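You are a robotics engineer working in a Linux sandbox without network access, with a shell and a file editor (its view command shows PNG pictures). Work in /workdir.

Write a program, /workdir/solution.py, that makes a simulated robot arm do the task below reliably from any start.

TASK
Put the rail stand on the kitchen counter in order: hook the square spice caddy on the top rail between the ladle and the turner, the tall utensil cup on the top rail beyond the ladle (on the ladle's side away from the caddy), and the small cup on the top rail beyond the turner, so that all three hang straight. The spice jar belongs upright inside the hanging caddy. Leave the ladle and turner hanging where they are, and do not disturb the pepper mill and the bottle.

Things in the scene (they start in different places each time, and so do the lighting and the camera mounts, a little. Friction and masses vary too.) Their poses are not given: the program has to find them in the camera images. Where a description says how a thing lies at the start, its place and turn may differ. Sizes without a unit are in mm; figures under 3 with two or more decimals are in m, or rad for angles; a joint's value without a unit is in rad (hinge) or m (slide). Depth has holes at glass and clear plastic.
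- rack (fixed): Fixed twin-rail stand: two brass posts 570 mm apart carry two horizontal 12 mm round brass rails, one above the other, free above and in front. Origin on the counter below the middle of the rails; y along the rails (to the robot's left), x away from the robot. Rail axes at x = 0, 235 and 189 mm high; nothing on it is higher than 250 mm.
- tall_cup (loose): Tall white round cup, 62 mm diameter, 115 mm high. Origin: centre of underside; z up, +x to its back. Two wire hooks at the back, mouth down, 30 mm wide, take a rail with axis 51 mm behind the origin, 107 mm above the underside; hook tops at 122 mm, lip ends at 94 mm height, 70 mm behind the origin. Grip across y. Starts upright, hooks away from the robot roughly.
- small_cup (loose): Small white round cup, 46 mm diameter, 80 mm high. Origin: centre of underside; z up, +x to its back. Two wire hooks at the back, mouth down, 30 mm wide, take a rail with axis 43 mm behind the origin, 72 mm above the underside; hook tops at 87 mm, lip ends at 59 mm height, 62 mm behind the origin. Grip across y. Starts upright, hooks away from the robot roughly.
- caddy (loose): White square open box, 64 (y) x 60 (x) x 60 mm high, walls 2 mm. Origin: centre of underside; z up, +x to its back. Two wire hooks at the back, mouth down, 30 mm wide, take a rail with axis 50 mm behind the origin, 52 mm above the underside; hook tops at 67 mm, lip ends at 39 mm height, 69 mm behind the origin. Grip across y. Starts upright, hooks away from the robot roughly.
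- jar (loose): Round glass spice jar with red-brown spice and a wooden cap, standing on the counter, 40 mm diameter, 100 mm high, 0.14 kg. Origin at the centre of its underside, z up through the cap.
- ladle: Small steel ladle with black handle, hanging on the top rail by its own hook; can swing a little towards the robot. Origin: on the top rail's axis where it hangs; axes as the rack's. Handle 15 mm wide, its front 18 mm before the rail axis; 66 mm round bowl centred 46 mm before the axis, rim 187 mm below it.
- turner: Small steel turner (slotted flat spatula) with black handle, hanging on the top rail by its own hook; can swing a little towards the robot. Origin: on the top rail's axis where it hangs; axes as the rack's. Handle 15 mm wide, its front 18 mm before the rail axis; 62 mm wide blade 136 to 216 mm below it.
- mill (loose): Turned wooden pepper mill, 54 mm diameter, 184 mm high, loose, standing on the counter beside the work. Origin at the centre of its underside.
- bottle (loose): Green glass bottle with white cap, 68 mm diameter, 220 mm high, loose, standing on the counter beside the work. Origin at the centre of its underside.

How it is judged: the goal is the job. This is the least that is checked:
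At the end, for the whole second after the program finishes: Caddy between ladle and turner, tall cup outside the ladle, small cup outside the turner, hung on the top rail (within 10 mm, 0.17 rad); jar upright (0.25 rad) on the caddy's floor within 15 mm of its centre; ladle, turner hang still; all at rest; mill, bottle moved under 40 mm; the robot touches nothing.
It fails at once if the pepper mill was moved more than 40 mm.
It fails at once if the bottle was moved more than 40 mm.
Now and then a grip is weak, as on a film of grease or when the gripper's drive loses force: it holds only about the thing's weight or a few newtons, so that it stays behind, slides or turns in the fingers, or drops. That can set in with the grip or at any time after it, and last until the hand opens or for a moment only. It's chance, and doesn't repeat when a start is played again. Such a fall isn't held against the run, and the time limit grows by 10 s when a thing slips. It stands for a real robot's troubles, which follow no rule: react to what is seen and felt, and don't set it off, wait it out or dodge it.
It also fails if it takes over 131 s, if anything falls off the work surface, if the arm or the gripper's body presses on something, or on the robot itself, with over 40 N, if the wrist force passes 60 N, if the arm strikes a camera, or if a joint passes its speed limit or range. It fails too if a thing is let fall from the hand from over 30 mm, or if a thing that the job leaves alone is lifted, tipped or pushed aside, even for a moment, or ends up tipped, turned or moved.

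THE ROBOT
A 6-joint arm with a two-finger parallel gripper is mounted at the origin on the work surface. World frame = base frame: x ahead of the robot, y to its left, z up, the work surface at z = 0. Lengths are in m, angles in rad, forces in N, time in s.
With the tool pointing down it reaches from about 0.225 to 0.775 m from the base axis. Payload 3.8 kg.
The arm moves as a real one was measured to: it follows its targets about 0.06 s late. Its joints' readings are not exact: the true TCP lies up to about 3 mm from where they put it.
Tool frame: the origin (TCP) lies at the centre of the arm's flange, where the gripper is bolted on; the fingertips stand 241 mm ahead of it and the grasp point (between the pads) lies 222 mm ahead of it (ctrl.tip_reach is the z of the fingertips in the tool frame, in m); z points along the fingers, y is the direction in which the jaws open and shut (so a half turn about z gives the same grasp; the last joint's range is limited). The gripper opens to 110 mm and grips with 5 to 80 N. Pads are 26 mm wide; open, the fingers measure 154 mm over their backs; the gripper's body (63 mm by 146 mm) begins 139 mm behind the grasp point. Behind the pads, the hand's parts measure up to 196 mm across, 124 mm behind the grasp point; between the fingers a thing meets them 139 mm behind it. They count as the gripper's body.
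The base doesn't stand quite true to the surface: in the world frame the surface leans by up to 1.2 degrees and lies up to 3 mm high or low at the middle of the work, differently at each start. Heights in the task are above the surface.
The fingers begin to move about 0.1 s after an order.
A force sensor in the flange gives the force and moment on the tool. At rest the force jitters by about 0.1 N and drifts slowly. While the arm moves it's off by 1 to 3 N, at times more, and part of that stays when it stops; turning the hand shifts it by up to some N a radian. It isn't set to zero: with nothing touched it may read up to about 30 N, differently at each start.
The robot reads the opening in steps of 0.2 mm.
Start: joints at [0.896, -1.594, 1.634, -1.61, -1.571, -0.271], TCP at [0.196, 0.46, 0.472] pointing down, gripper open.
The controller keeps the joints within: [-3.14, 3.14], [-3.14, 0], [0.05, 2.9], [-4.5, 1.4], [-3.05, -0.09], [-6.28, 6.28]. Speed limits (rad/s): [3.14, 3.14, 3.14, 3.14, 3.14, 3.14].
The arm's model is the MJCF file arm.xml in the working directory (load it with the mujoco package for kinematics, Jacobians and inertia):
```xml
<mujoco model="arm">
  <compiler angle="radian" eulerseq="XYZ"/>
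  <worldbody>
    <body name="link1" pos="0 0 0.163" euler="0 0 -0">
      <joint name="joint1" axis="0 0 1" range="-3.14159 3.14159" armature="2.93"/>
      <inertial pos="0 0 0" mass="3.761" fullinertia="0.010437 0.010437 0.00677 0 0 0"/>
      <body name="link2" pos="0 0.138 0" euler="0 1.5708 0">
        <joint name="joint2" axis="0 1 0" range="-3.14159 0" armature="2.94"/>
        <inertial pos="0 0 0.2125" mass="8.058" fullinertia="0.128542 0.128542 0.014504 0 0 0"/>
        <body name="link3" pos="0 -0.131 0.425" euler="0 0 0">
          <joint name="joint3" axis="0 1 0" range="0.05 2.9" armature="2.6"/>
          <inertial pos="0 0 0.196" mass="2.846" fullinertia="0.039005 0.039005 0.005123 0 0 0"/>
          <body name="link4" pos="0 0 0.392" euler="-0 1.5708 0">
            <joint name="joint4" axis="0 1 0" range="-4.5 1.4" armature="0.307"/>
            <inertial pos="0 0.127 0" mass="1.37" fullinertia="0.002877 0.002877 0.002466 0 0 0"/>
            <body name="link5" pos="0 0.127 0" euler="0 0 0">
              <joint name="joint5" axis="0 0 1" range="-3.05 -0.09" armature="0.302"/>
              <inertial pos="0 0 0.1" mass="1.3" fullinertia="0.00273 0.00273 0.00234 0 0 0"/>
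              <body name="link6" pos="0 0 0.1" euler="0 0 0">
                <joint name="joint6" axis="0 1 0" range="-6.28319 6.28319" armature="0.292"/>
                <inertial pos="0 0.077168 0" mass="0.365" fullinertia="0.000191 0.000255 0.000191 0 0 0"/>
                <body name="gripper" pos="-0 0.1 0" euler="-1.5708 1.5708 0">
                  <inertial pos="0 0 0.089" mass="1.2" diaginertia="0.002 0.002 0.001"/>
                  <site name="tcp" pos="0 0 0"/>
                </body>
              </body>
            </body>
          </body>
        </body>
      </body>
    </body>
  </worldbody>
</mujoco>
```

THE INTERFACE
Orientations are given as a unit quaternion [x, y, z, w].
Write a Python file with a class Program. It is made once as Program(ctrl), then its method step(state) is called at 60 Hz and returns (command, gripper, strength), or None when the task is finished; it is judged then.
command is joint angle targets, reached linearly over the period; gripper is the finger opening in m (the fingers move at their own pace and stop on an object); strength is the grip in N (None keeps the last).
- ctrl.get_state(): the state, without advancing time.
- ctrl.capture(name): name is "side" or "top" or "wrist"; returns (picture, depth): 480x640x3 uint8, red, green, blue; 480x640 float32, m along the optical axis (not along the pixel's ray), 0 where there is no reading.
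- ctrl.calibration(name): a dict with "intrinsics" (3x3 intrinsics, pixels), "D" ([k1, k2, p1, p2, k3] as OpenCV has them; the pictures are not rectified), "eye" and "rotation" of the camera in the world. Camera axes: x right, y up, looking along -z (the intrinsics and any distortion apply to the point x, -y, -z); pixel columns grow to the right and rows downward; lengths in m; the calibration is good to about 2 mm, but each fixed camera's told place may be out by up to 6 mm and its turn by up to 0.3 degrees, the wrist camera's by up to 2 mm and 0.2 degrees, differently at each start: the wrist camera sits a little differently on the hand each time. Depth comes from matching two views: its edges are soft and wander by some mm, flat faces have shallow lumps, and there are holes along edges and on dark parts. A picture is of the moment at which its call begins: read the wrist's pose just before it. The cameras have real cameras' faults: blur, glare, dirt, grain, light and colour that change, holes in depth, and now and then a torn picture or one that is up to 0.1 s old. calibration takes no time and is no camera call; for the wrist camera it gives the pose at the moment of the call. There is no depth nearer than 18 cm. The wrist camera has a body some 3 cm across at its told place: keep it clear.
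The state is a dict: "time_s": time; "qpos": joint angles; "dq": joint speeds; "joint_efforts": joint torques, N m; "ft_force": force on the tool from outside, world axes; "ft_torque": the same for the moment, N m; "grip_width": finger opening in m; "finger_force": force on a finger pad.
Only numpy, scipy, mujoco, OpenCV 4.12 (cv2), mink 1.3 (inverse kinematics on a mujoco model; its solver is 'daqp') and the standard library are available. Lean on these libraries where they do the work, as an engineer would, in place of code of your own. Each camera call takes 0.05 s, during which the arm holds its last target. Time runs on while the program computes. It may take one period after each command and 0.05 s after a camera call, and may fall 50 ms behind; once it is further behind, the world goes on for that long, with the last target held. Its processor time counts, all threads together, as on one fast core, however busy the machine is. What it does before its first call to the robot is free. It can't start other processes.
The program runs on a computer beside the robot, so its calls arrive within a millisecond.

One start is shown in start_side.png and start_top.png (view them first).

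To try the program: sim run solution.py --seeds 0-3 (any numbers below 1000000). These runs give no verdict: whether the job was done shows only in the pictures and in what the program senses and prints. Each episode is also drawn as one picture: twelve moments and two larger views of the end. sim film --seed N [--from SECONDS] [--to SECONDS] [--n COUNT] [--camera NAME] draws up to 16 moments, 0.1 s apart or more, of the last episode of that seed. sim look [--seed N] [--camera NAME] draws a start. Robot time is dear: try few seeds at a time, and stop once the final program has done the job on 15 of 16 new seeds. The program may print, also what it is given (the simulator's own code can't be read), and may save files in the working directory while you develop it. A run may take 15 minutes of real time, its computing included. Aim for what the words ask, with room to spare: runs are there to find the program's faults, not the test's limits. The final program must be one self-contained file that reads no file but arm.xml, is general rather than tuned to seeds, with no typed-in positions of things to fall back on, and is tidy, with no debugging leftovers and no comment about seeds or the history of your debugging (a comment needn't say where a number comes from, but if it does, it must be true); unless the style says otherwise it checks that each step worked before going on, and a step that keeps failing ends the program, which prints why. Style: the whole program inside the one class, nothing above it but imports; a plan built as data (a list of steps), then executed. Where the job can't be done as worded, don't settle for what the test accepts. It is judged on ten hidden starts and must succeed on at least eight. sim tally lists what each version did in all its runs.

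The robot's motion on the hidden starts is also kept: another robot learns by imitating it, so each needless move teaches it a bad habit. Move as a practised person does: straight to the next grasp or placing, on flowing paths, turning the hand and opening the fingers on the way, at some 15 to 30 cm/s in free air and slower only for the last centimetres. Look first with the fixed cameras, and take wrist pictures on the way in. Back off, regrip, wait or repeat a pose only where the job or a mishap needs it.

View /workdir/start_side.png

View /workdir/start_top.png

```bash
cd /workdir; ls -la; sim --help; sim run --help; nproc; python -c "import matplotlib; print(matplotlib.__version__)"
```

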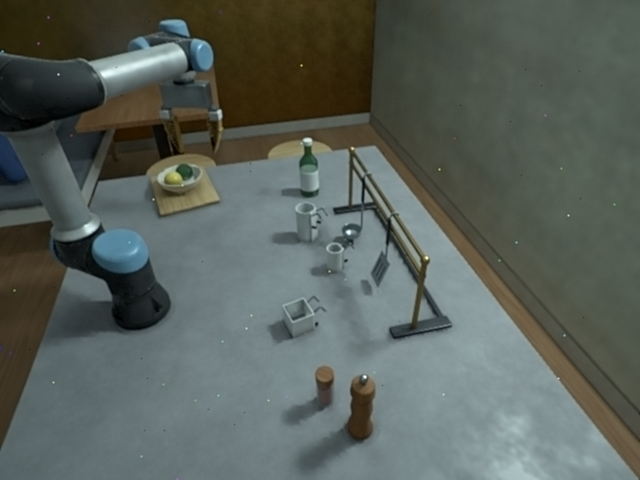

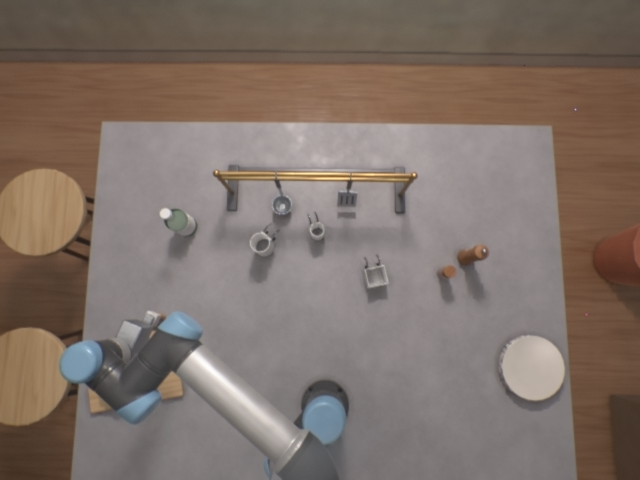

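```text
total 652
drwxr-xr-x  3 agent agent   4096 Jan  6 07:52 .
drwxr-xr-x 23 root  root    4096 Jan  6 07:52 ..
-rw-r--r--  1 agent agent   1902 Jan  1  1970 arm.xml
drwxr-xr-x  2 agent agent   4096 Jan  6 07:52 pics
-rw-r--r--  1 agent agent 344510 Jan  1  1970 start_side.png
-rw-r--r--  1 agent agent 299851 Jan  1  1970 start_top.png
usage: sim [-h] {run,look,film,tally} ...

positional arguments:
  {run,look,film,tally}

options:
  -h, --help            show this help message and exit
usage: sim run [-h] [--seeds SEEDS] [--film] program

positional arguments:
  program

options:
  -h, --help     show this help message and exit
  --seeds SEEDS
  --film
4
Traceback (most recent call last):
  File "<string>", line 1, in <module>
    import matplotlib; print(matplotlib.__version__)
    ^^^^^^^^^^^^^^^^^
ModuleNotFoundError: No module named 'matplotlib'
```

```bash
cd /workdir; sim look --help; sim film --help; mkdir -p d; cat > cap.py <<'E'
import numpy as np, pickle, time, os
class Program:
    def __init__(s, ctrl):
        s.c=ctrl
        d={'state':ctrl.get_state()}
        for n in ['top','side','wrist']:
            d[n]=[ctrl.capture(n) for i in range(2)]
            d[n+'_cal']=ctrl.calibration(n)
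        print([a for a in dir(ctrl) if not a.startswith('_')], ctrl.tip_reach)
        print(d['state'], d['top_cal'], d['side_cal'], d['wrist_cal'])
        pickle.dump(d,open('/workdir/d/s_%d.pkl'%int(time.time()*1000),'wb'))
    def step(s, st): return None
E
sim run cap.py --seeds 0; ls d pics
```

```text
usage: sim look [-h] [--seed SEED] [--camera CAMERA]

options:
  -h, --help       show this help message and exit
  --seed SEED
  --camera CAMERA
usage: sim film [-h] [--seed SEED] [--from START] [--to STOP] [--n N]
                [--camera CAMERA]

options:
  -h, --help       show this help message and exit
  --seed SEED
  --from START
  --to STOP
  --n N
  --camera CAMERA
seed 0: ran (1.6 s)
  peaks (forces smoothed over 0.04 s; joint_speed as a share of its limit): {'wrist_N': 0.02, 'joint_speed': 0.0}
  printed:
    ['PlanningError', 'calibration', 'capture', 'get_state', 'tip_reach'] 0.2413
    {'time_s': 0.0, 'qpos': array([ 0.895692, -1.594308,  1.633812, -1.610292, -1.5708  , -0.27132 ]), 'dq': array([ 1.82942303e-04, -3.86717199e-04, -1.29371612e-03,  5.49598826e-05,
           -1.72323600e-03,  2.74362382e-04]), 'joint_efforts': array([ 5.24393829e-03, -2.36714632e+01, -2.45177831e+01, -2.84800340e+00,
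           -2.91049247e-02,  2.22191513e-02]), 'ft_force': array([ 2.45097623,  4.2935287 , -7.16504379]), 'ft_torque': array([ 0.18925777, -0.03045942,  0.04767787]), 'finger_force': 0.0, 'grip_width': 0.11046} {'intrinsics': array([[434.88,   0.  , 322.87],
           [  0.  , 434.32, 239.47],
           [  0.  ,   0.  ,   1.  ]]), 'D': array([-5.412e-02,  6.110e-02, -9.800e-04, -9.000e-05, -2.060e-02]), 'eye': array([ 0.30004705, -0.02441624,  1.42510821]), 'rotation': array([-0.06299024,  0.0565683 ,  0.70742811, -0.70169632])} {'intrinsics': array([[425.88,   0.  , 319.5 ],
           [  0.  , 425.88, 239.5 ],
           [  0.  ,   0.  ,   1.  ]]), 'D': array([-0.05,  0.06,  0.  ,  0.  ,  0.  ]), 'eye': array([ 0.32729804, -0.90166705,  0.83991469]), 'rotation': array([ 0.44380732, -0.0482856 , -0.09256029,  0.89002031])} {'intrinsics': array([[389.89,   0.  , 322.25],
           [  0.  , 389.47, 238.93],
           [  0.  ,   0.  ,   1.  ]]), 'D': array([-5.504e-02,  6.295e-02, -9.800e-04,  9.000e-05, -2.065e-02]), 'eye': array([0.21203812, 0.52877175, 0.45173691]), 'rotation': array([-0.10498561,  0.02137512, -0.19906225,  0.9741126 ])}
1 run
d:
s_1799221999981.pkl

pics:
```

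```bash
cd /workdir; sim run cap.py --seeds 1-7 | grep -E "^seed"; ls d pics . ; cat > v.py <<'E'
import pickle,glob,cv2,numpy as np
fs=sorted(glob.glob('d/s_*.pkl'))
ims=[pickle.load(open(f,'rb')) for f in fs]
for n in ['top','side']:
    a=[d[n][0][0][:,:,::-1] for d in ims]
    cv2.imwrite(f'd/all_{n}.png',np.vstack([np.hstack(a[i:i+3]+[a[0]*0]*(3-len(a[i:i+3]))) for i in (0,3,6)]))
d=ims[0]
r=[]
for n in ['top','side','wrist']:
    z=d[n][0][1]; lo,hi=dict(top=(1.1,1.5),side=(.7,1.7),wrist=(.2,.7))[n]
    c=cv2.applyColorMap(np.uint8(np.clip((z-lo)/(hi-lo),0,1)*255),cv2.COLORMAP_TURBO); c[z==0]=0
    r.append(np.vstack([d[n][0][0][:,:,::-1],c]))
cv2.imwrite('d/dep.png',np.hstack(r))
for d in ims: print(d['top_cal']['eye'],d['side_cal']['eye'],d['wrist_cal']['eye'],d['state']['qpos'])
E
python v.py
```

```text
seed 1: ran (1.6 s)
seed 2: ran (1.6 s)
seed 3: ran (1.6 s)
seed 4: ran (1.6 s)
seed 5: ran (1.6 s)
seed 6: ran (1.6 s)
seed 7: ran (1.6 s)
.:
arm.xml
cap.py
d
pics
start_side.png
start_top.png

d:
s_1799221999981.pkl
s_1799222017392.pkl
s_1799222017396.pkl
s_1799222017659.pkl
s_1799222017796.pkl
s_1799222023031.pkl
s_1799222023167.pkl
s_1799222023412.pkl

pics:
[ 0.30004705 -0.02441624  1.42510821] [ 0.32729804 -0.90166705  0.83991469] [0.21203812 0.52877175 0.45173691] [ 0.895692 -1.594308  1.633812 -1.610292 -1.5708   -0.27132 ]
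[ 0.27778952 -0.00615077  1.44312835] [ 0.28983828 -0.8732547   0.83628521] [0.21203768 0.52877181 0.4517372 ] [ 0.895704 -1.594296  1.6338   -1.610304 -1.570788 -0.271296]
[ 0.30014441 -0.00596597  1.45256285] [ 0.35256584 -0.90196764  0.88418066] [0.21203668 0.52877295 0.45173758] [ 0.895704 -1.594296  1.6338   -1.610292 -1.5708   -0.271296]
[ 2.88380863e-01 -1.12078369e-03  1.44767074e+00] [ 0.31976902 -0.88616309  0.86986138] [0.21203586 0.52877111 0.45173888] [ 0.895716 -1.594296  1.633812 -1.610304 -1.570812 -0.271284]
[0.30599341 0.00360569 1.44703634] [ 0.34087924 -0.87698655  0.86531248] [0.21203695 0.52877236 0.45173767] [ 0.895704 -1.594296  1.6338   -1.610304 -1.5708   -0.271296]
[ 0.29253192 -0.01078585  1.43390558] [ 0.30991883 -0.89600317  0.85095982] [0.21203661 0.52877075 0.45173835] [ 0.895704 -1.594308  1.6338   -1.610316 -1.570788 -0.271308]
[ 0.26547417 -0.03058249  1.42650364] [ 0.30051116 -0.910492    0.85242539] [0.21203619 0.52877394 0.45173769] [ 0.895692 -1.594296  1.6338   -1.610316 -1.5708   -0.271308]
[ 0.33968703 -0.01714169  1.44198184] [ 0.33944494 -0.89469791  0.86222904] [0.21203722 0.52877236 0.45173736] [ 0.895692 -1.594308  1.6338   -1.610304 -1.570812 -0.271284]
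```

View /workdir/d/all_top.png

View /workdir/d/all_side.png

View /workdir/d/dep.png

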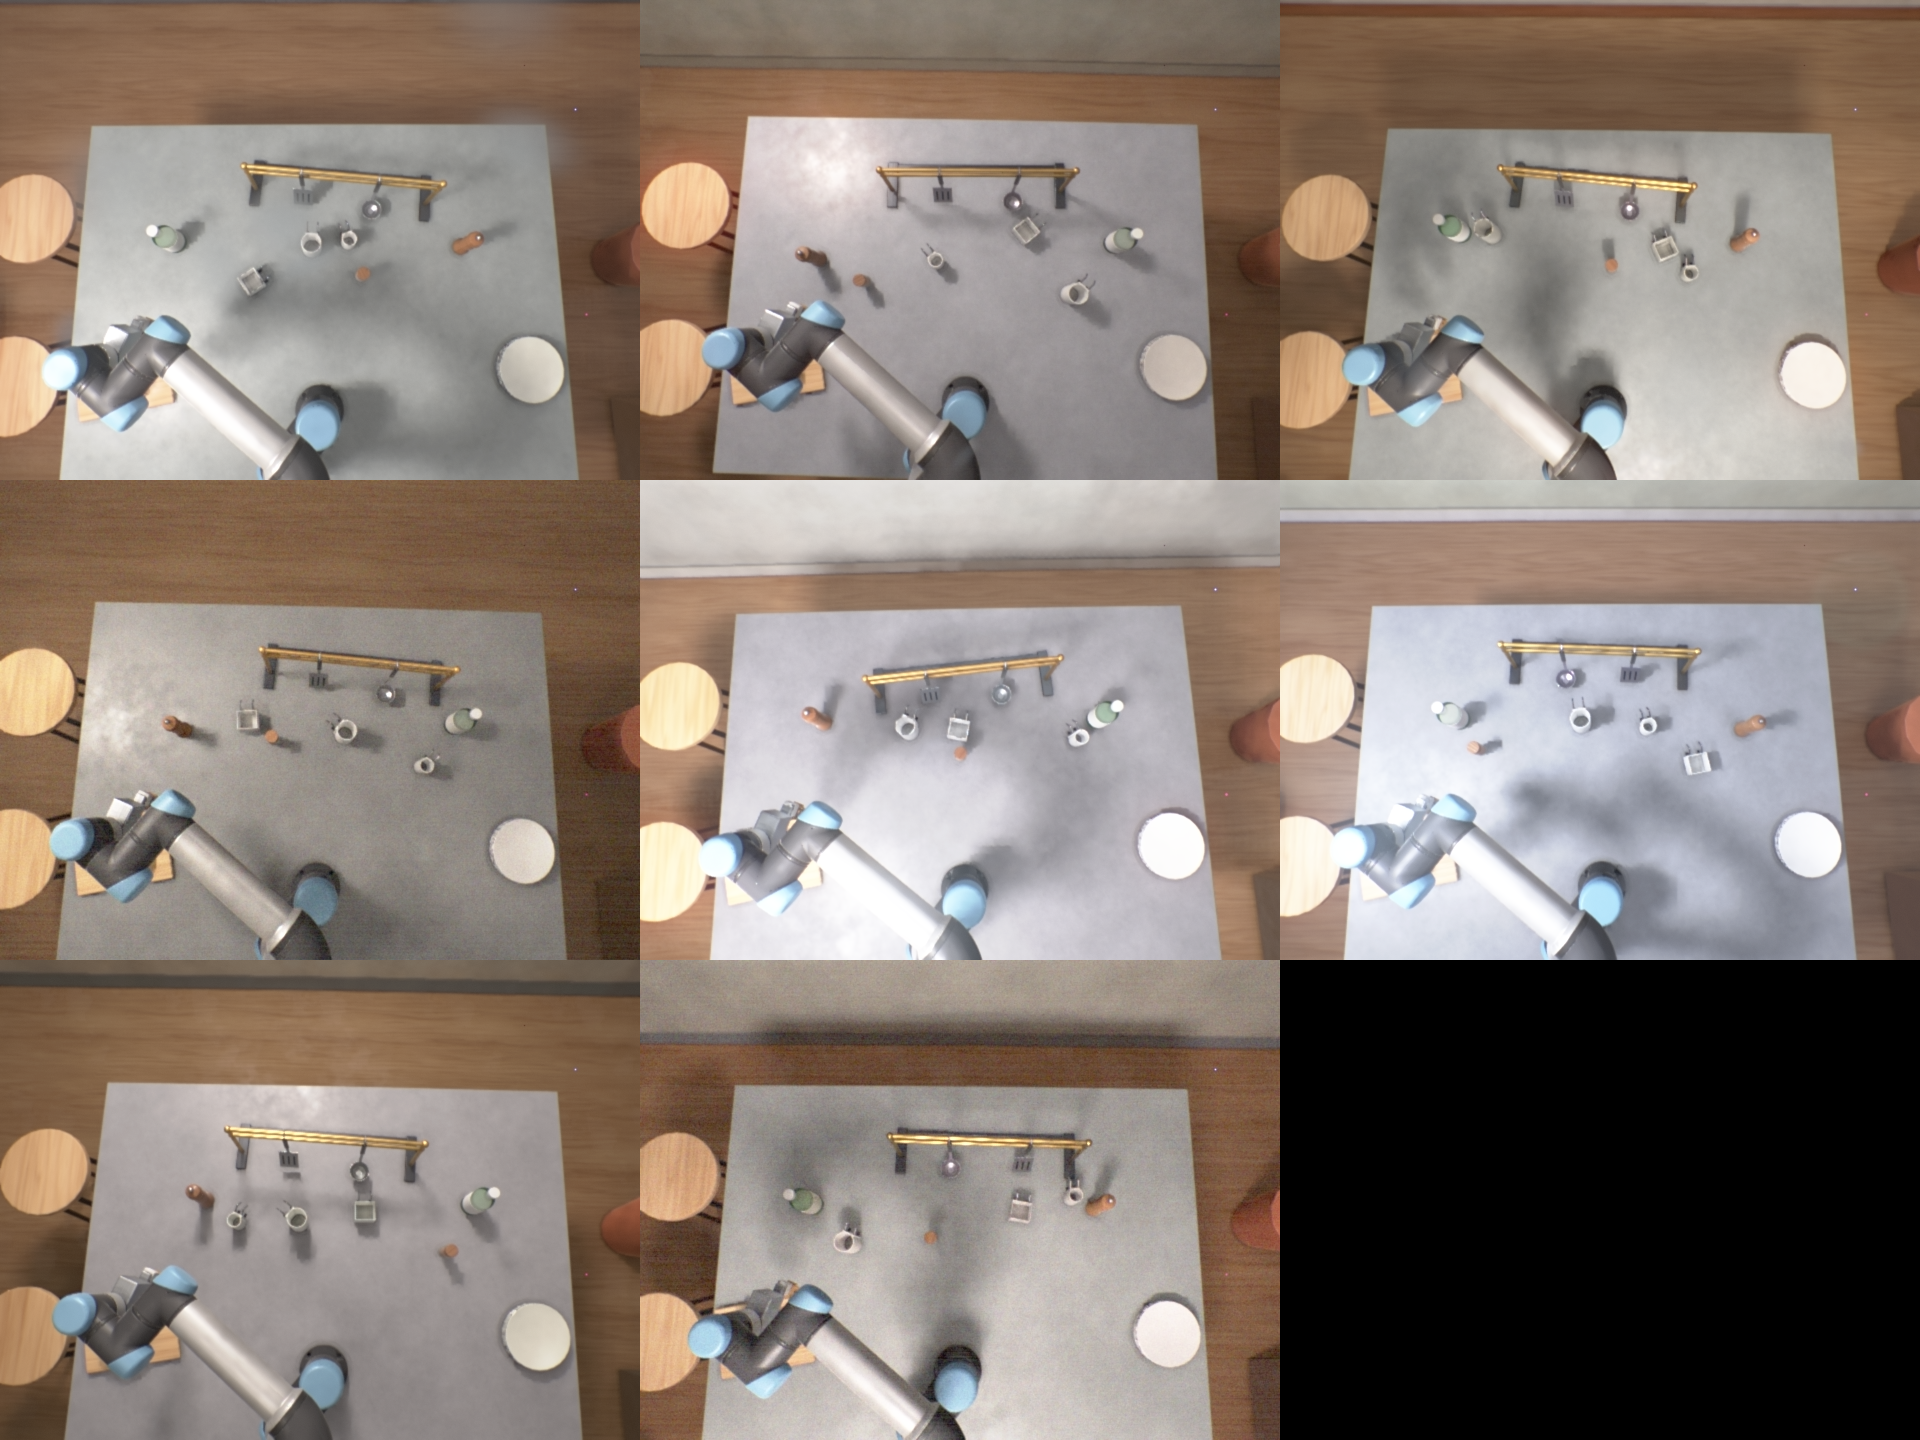

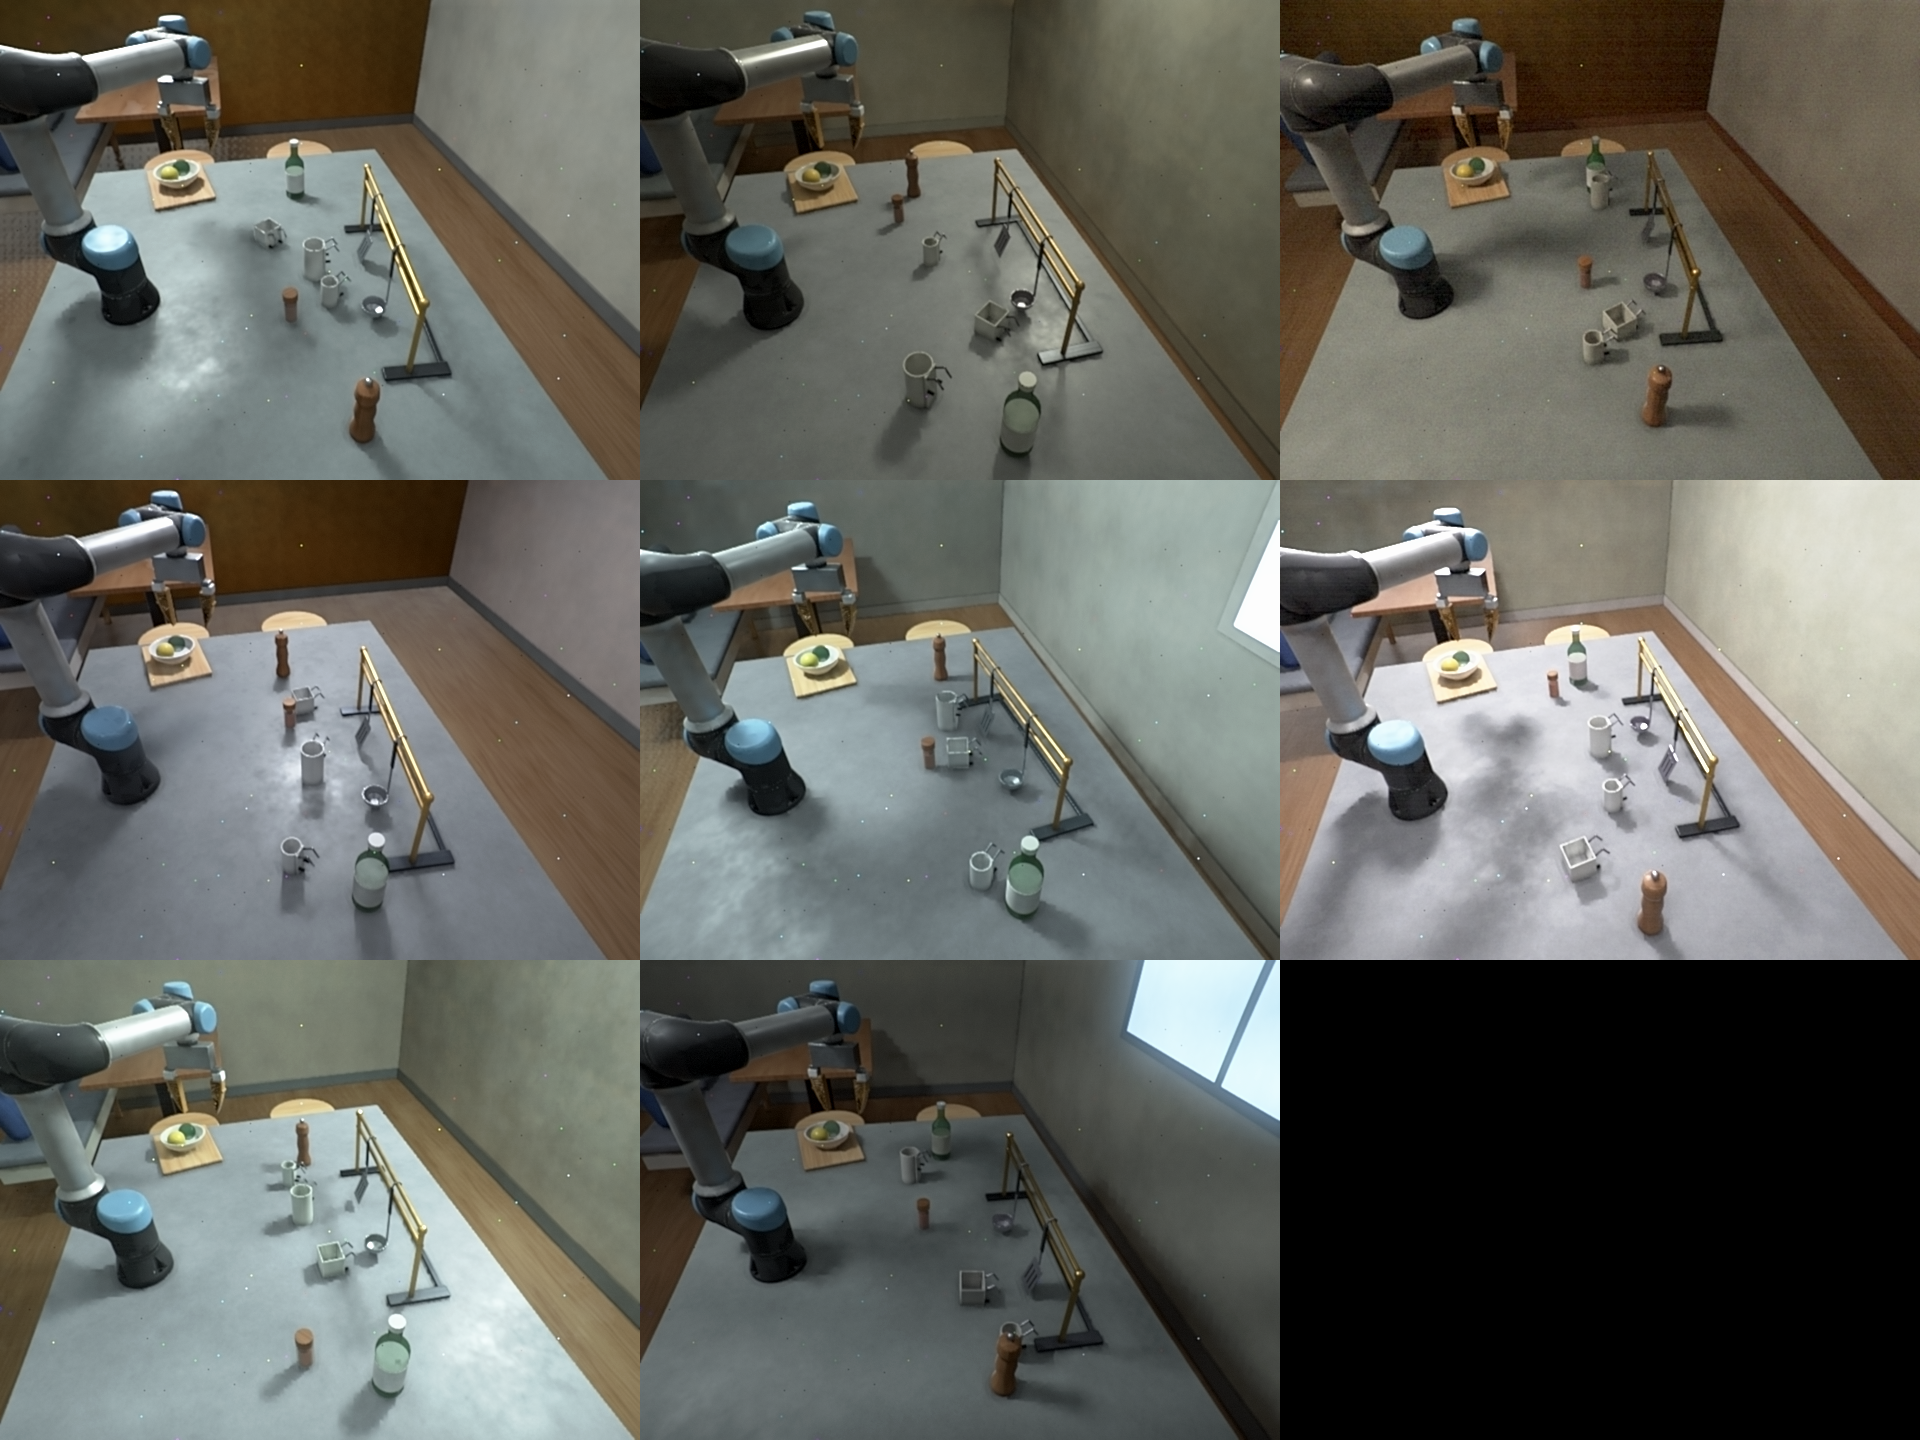

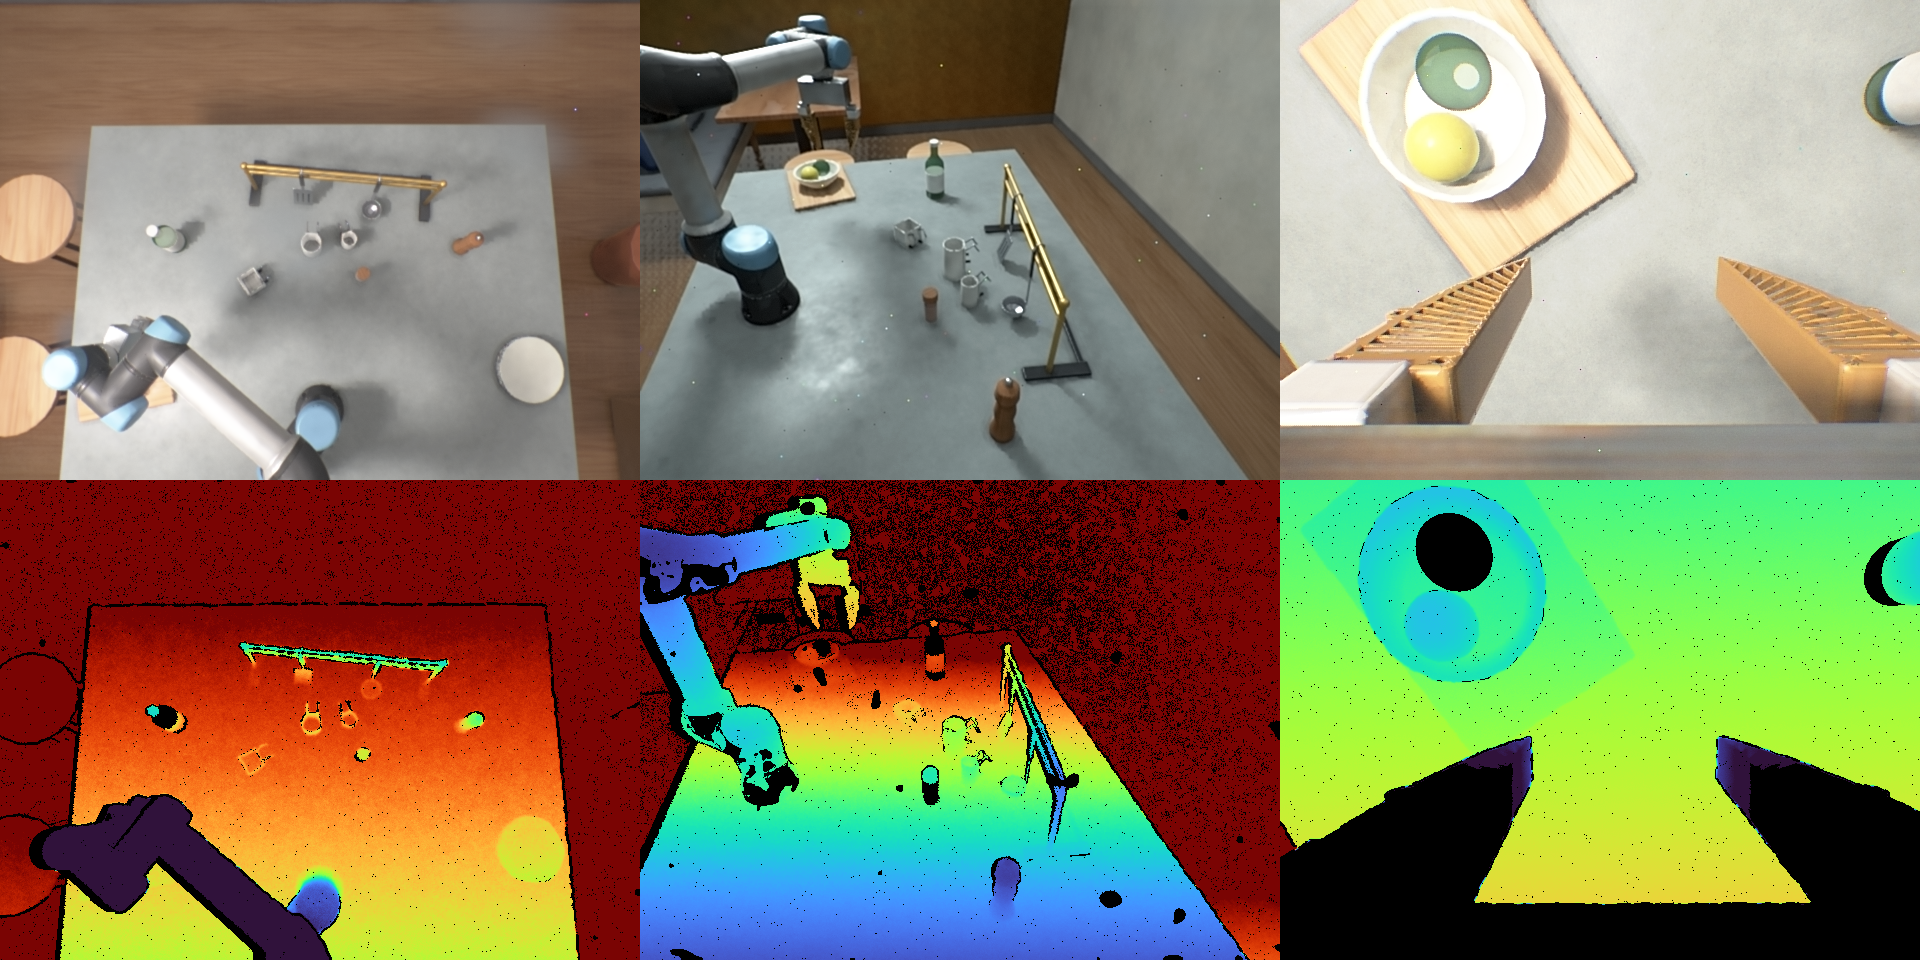

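```bash
cd /workdir; cat > u.py <<'E'
import pickle,glob,cv2,numpy as np,mujoco
from scipy.spatial.transform import Rotation as Ro
def cloud(z,cal):
    u,v=np.meshgrid(np.arange(640.),np.arange(480.))
    n=cv2.undistortPoints(np.stack([u,v],-1).reshape(-1,1,2),cal['intrinsics'],cal['D']).reshape(480,640,2)
    p=np.dstack([n[...,0],-n[...,1],-np.ones((480,640))])*z[...,None]
    return p@Ro.from_quat(cal['rotation']).as_matrix().T+cal['eye']
m=mujoco.MjModel.from_xml_path('arm.xml');md=mujoco.MjData(m)
def fk(q):
    md.qpos[:]=q;mujoco.mj_kinematics(m,md);return md.site_xpos[0].copy(),md.site_xmat[0].reshape(3,3).copy()
def col(z,lo,hi,bad=None):
    c=cv2.applyColorMap(np.uint8(np.clip((z-lo)/(hi-lo),0,1)*255),cv2.COLORMAP_TURBO)
    if bad is not None: c[bad]=0
    return c
E
cat > v.py <<'E'
from u import *
np.set_printoptions(precision=4,suppress=True)
ims=[pickle.load(open(f,'rb')) for f in sorted(glob.glob('d/s_*.pkl'))]
d=ims[0];p,R=fk(d['state']['qpos']);print(p,R)
print(R.T@(d['wrist_cal']['eye']-p),R.T@Ro.from_quat(d['wrist_cal']['rotation']).as_matrix())
out=[]
for d in ims:
  for n in ['top','side']:
    z=d[n][0][1];P=cloud(z,d[n+'_cal'])
    k=(z>0)&(P[...,0]>.25)&(P[...,0]<.8)&(abs(P[...,1])<.55)&(abs(P[...,2])<.03)
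    Q=P[k]
    for t in (.01,.005,.005):
        c=np.linalg.lstsq(np.c_[Q[:,0]-.5,Q[:,1],np.ones(len(Q))],Q[:,2],rcond=None)[0]
        r=Q[:,2]-np.c_[Q[:,0]-.5,Q[:,1],np.ones(len(Q))]@c;Q=Q[abs(r)<t]
    print(n,c,r.std())
    if n=='top':
        h=P[...,2]-(P[...,0]-.5)*c[0]-P[...,1]*c[1]-c[2]
        out.append(cv2.resize(np.hstack([d[n][0][0][140:320,130:520,::-1],col(h,-.02,.25,z==0)[140:320,130:520]]),None,fx=2.5,fy=2.5,interpolation=0))
cv2.imwrite('d/a.png',np.vstack([out[i] for i in (0,2,4,7)]))
E
python v.py
```

View /workdir/d/a.png

```text
[0.1964 0.4598 0.4724] [[-0.3929 -0.9196 -0.    ]
 [-0.9196  0.3929 -0.    ]
 [ 0.      0.     -1.    ]]
[-0.0696  0.0128  0.0207] [[-0.0007 -0.977  -0.213 ]
 [-1.      0.0006  0.0003]
 [-0.0002  0.213  -0.977 ]]
top [0.0006 0.0123 0.0027] 0.002609676623130974
side [-0.0047  0.014   0.0026] 0.0022278413070780725
top [0.0206 0.0018 0.0063] 0.0026189477213656694
side [ 0.0213  0.0012 -0.0068] 0.00224040514863902
top [-0.0129 -0.0038 -0.0036] 0.0026296802102948784
side [-0.0139 -0.001   0.0023] 0.002276098046212005
top [0.0085 0.0142 0.0037] 0.0026306399920862315
side [ 0.0085  0.0158 -0.0015] 0.00228272006232851
top [-0.0163  0.0038 -0.0081] 0.002635376308902214
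side [-0.0187 -0.0014 -0.0023] 0.002238099260230543
top [ 0.0004  0.0174 -0.0038] 0.0026340600759128534
side [0.001  0.0199 0.0036] 0.0022743244281492386
top [0.0129 0.0154 0.    ] 0.0026160794348007188
side [0.0102 0.0164 0.0008] 0.0022536404258443454
top [-0.0125 -0.0013  0.0035] 0.002607370824050333
side [-0.0105  0.0027  0.004 ] 0.0022619265415273174
```

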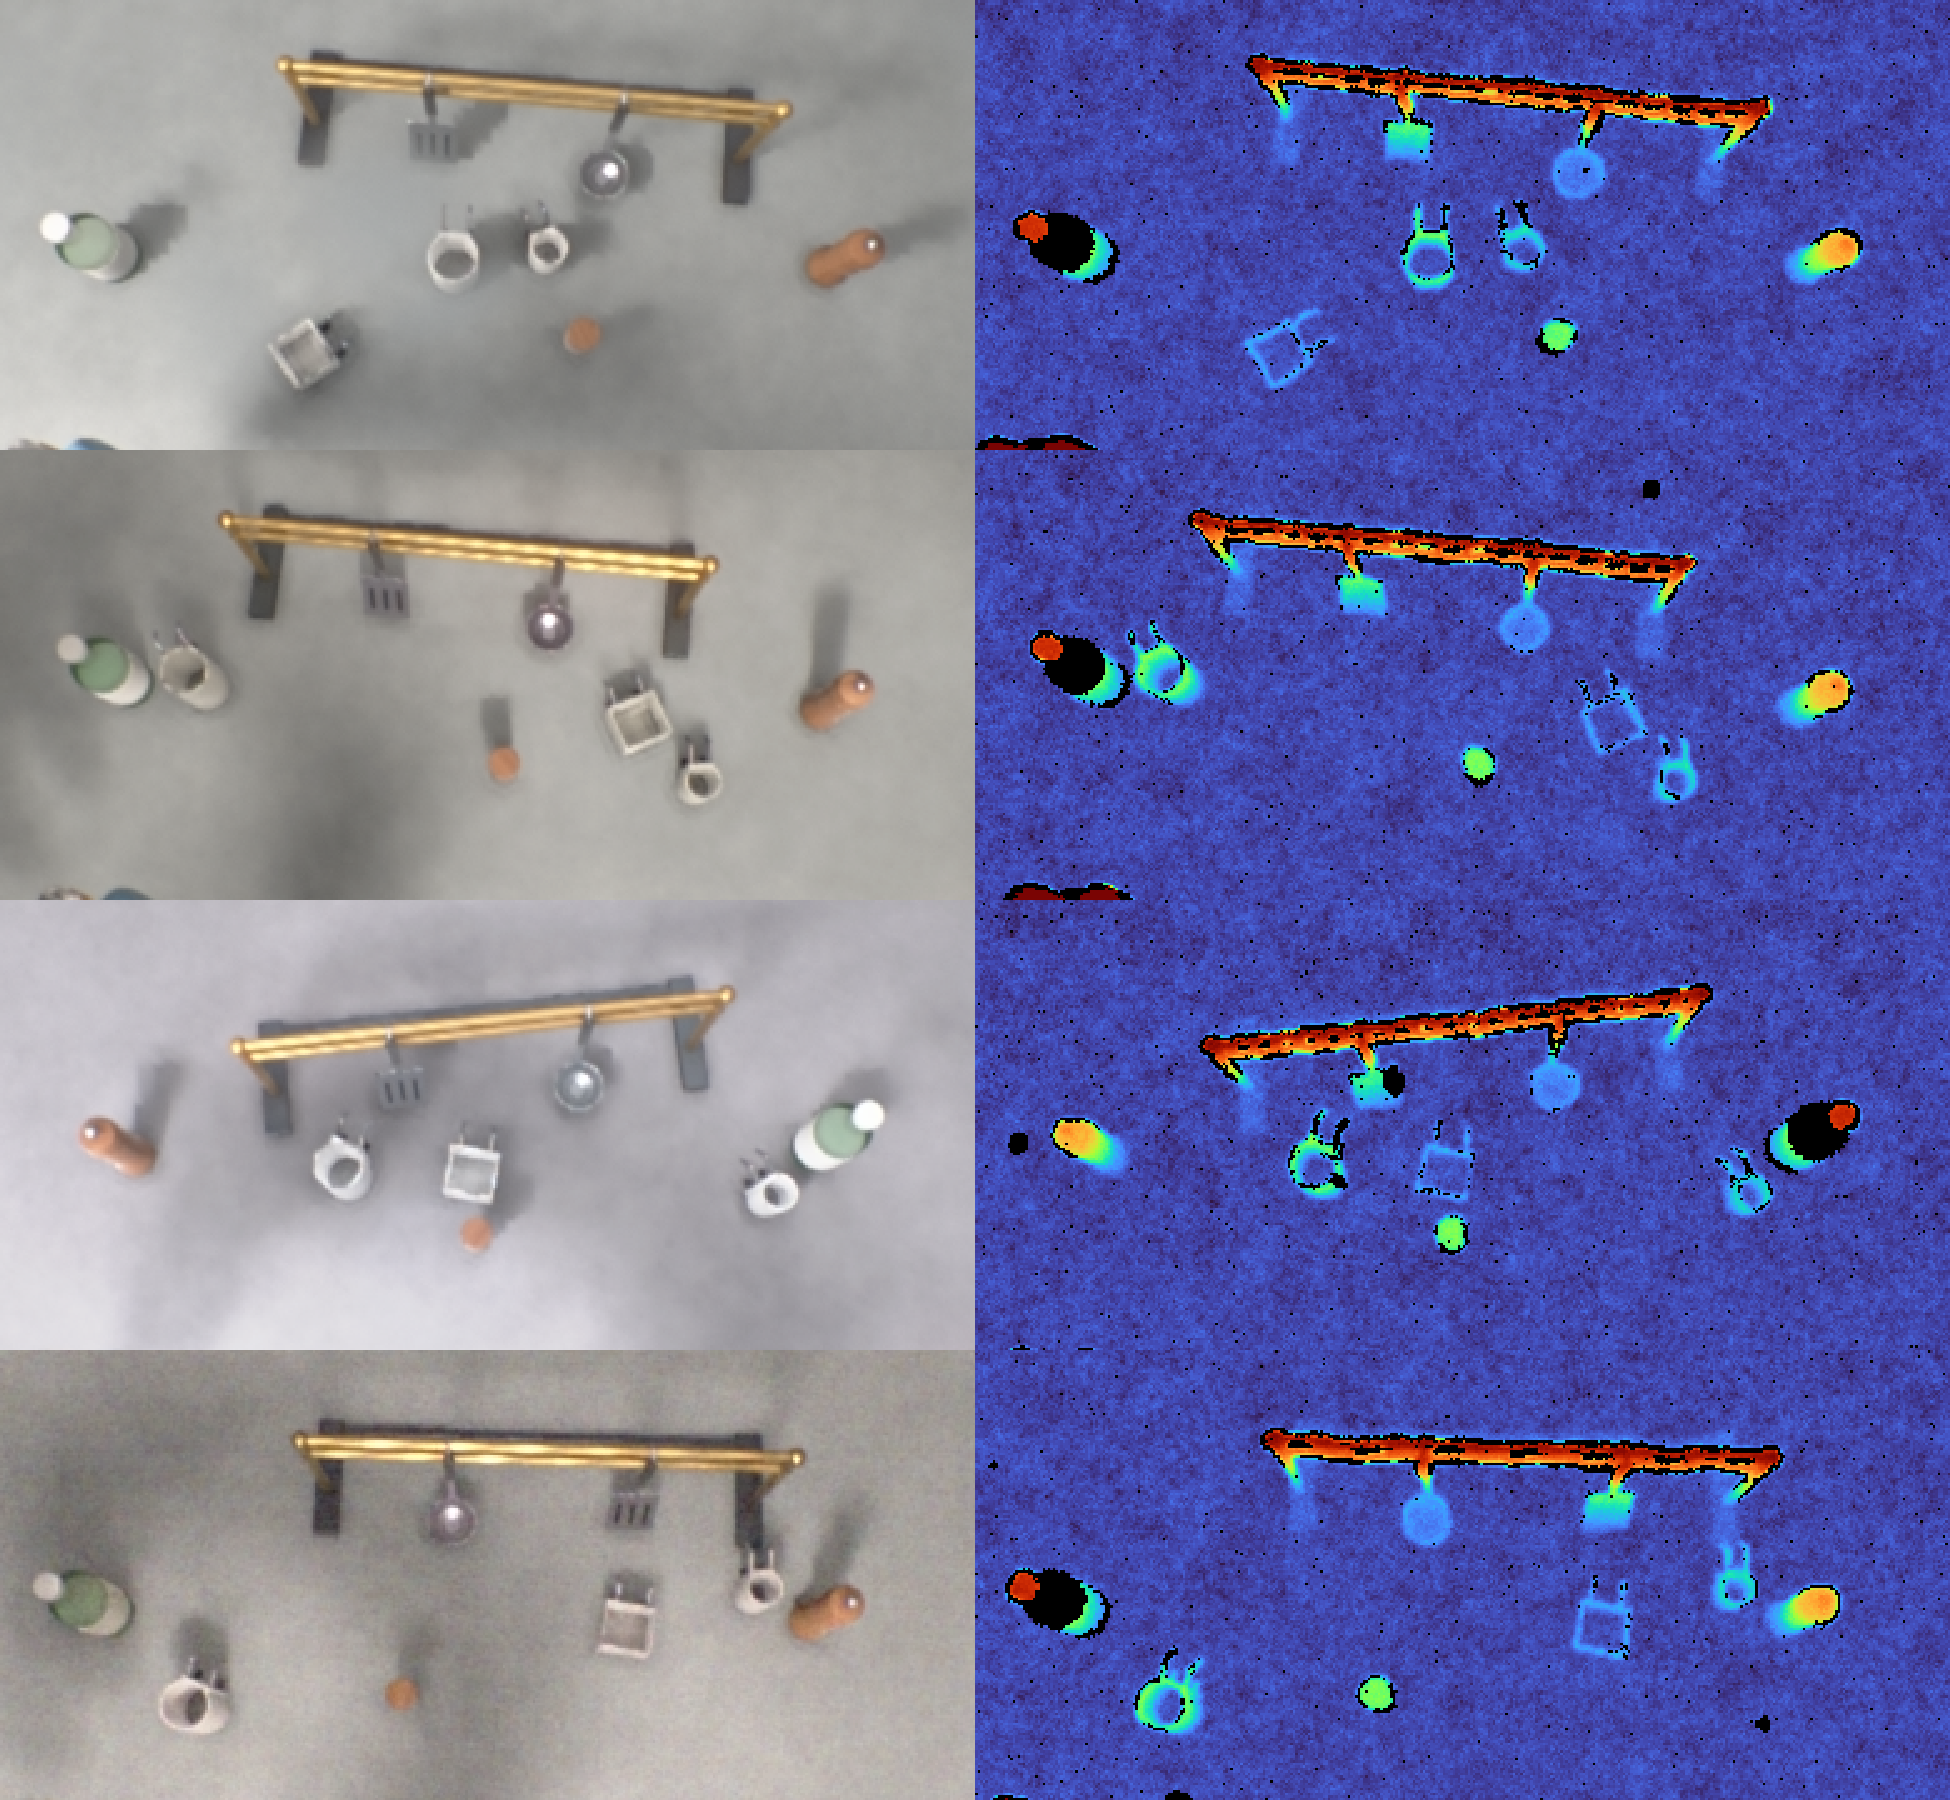

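```bash
cd /workdir; cat > v.py <<'E'
from u import *
from scipy import ndimage as ni
np.set_printoptions(precision=4,suppress=True)
for f in sorted(glob.glob('d/s_*.pkl')):
    d=pickle.load(open(f,'rb'));z=d['top'][0][1];P=cloud(z,d['top_cal'])
    k=(z>0)&(P[...,0]>.3)&(P[...,0]<.85)&(abs(P[...,1])<.6)&(P[...,2]>.035)&(P[...,2]<.27)
    l,n=ni.label(ni.binary_dilation(k,iterations=1));print(f)
    for i in range(1,n+1):
        Q=P[(l==i)&k]
        if len(Q)>25: t=Q[Q[:,2]>np.percentile(Q[:,2],97)-.015];print('  ',len(Q),t.mean(0))
E
python v.py | head -60
```

```text
d/s_1799221999981.pkl
   1819 [ 0.6921 -0.0614  0.237 ]
   239 [0.5368 0.0243 0.0944]
   97 [0.5348 0.4685 0.225 ]
   132 [ 0.5472 -0.0899  0.0641]
   162 [0.5182 0.4477 0.1007]
   320 [ 0.5127 -0.4659  0.1702]
   134 [0.4101 0.2149 0.0415]
   124 [ 0.4185 -0.1332  0.0975]
d/s_1799222017392.pkl
   1999 [ 0.6827 -0.0585  0.2423]
   63 [ 0.5679 -0.2133  0.044 ]
   44 [ 0.5296 -0.167   0.0437]
   82 [ 0.5095 -0.4823  0.2226]
   139 [ 0.4976 -0.4622  0.0968]
   402 [0.4389 0.4904 0.1755]
   136 [0.4541 0.1145 0.0661]
   129 [0.3678 0.3304 0.1039]
   359 [ 0.3495 -0.3504  0.0996]
d/s_1799222017396.pkl
   1689 [0.6938 0.026  0.2291]
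   94 [0.5653 0.4908 0.2111]
   339 [0.5664 0.3885 0.0905]
   142 [0.5485 0.4691 0.0853]
   335 [ 0.5356 -0.4457  0.1701]
   31 [ 0.5321 -0.218   0.0398]
   127 [ 0.4432 -0.2776  0.0591]
   122 [ 0.4466 -0.0177  0.0976]
d/s_1799222017659.pkl
   1860 [ 0.6856 -0.0928  0.2384]
   170 [0.5395 0.2433 0.0473]
   82 [ 0.5333 -0.4534  0.213 ]
   435 [0.5004 0.4484 0.1821]
   126 [ 0.5196 -0.431   0.0879]
   241 [ 0.5038 -0.0845  0.0906]
   127 [0.4717 0.1459 0.1042]
   161 [ 0.3975 -0.3471  0.0568]
d/s_1799222017796.pkl
   1676 [0.6566 0.0152 0.2253]
   79 [ 0.537  -0.4435  0.2086]
   315 [0.543  0.469  0.1599]
   115 [ 0.5222 -0.4194  0.0819]
   143 [0.5298 0.1879 0.088 ]
   101 [ 0.4667 -0.3718  0.0508]
   48 [0.4816 0.1744 0.0828]
   123 [0.4201 0.015  0.0932]
d/s_1799222023031.pkl
   1655 [0.7066 0.0231 0.2308]
   221 [0.5388 0.0621 0.0908]
   117 [0.5365 0.4628 0.2186]
   145 [0.5273 0.4414 0.0909]
   107 [ 0.5129 -0.1552  0.0548]
   287 [ 0.4958 -0.4788  0.1579]
   134 [0.4331 0.3894 0.1001]
d/s_1799222023167.pkl
   1941 [0.6806 0.0159 0.2371]
   380 [0.5237 0.3992 0.1766]
   98 [ 0.5304 -0.4762  0.2113]
   48 [ 0.5329 -0.1106  0.0436]
   137 [ 0.5201 -0.4473  0.0881]
```

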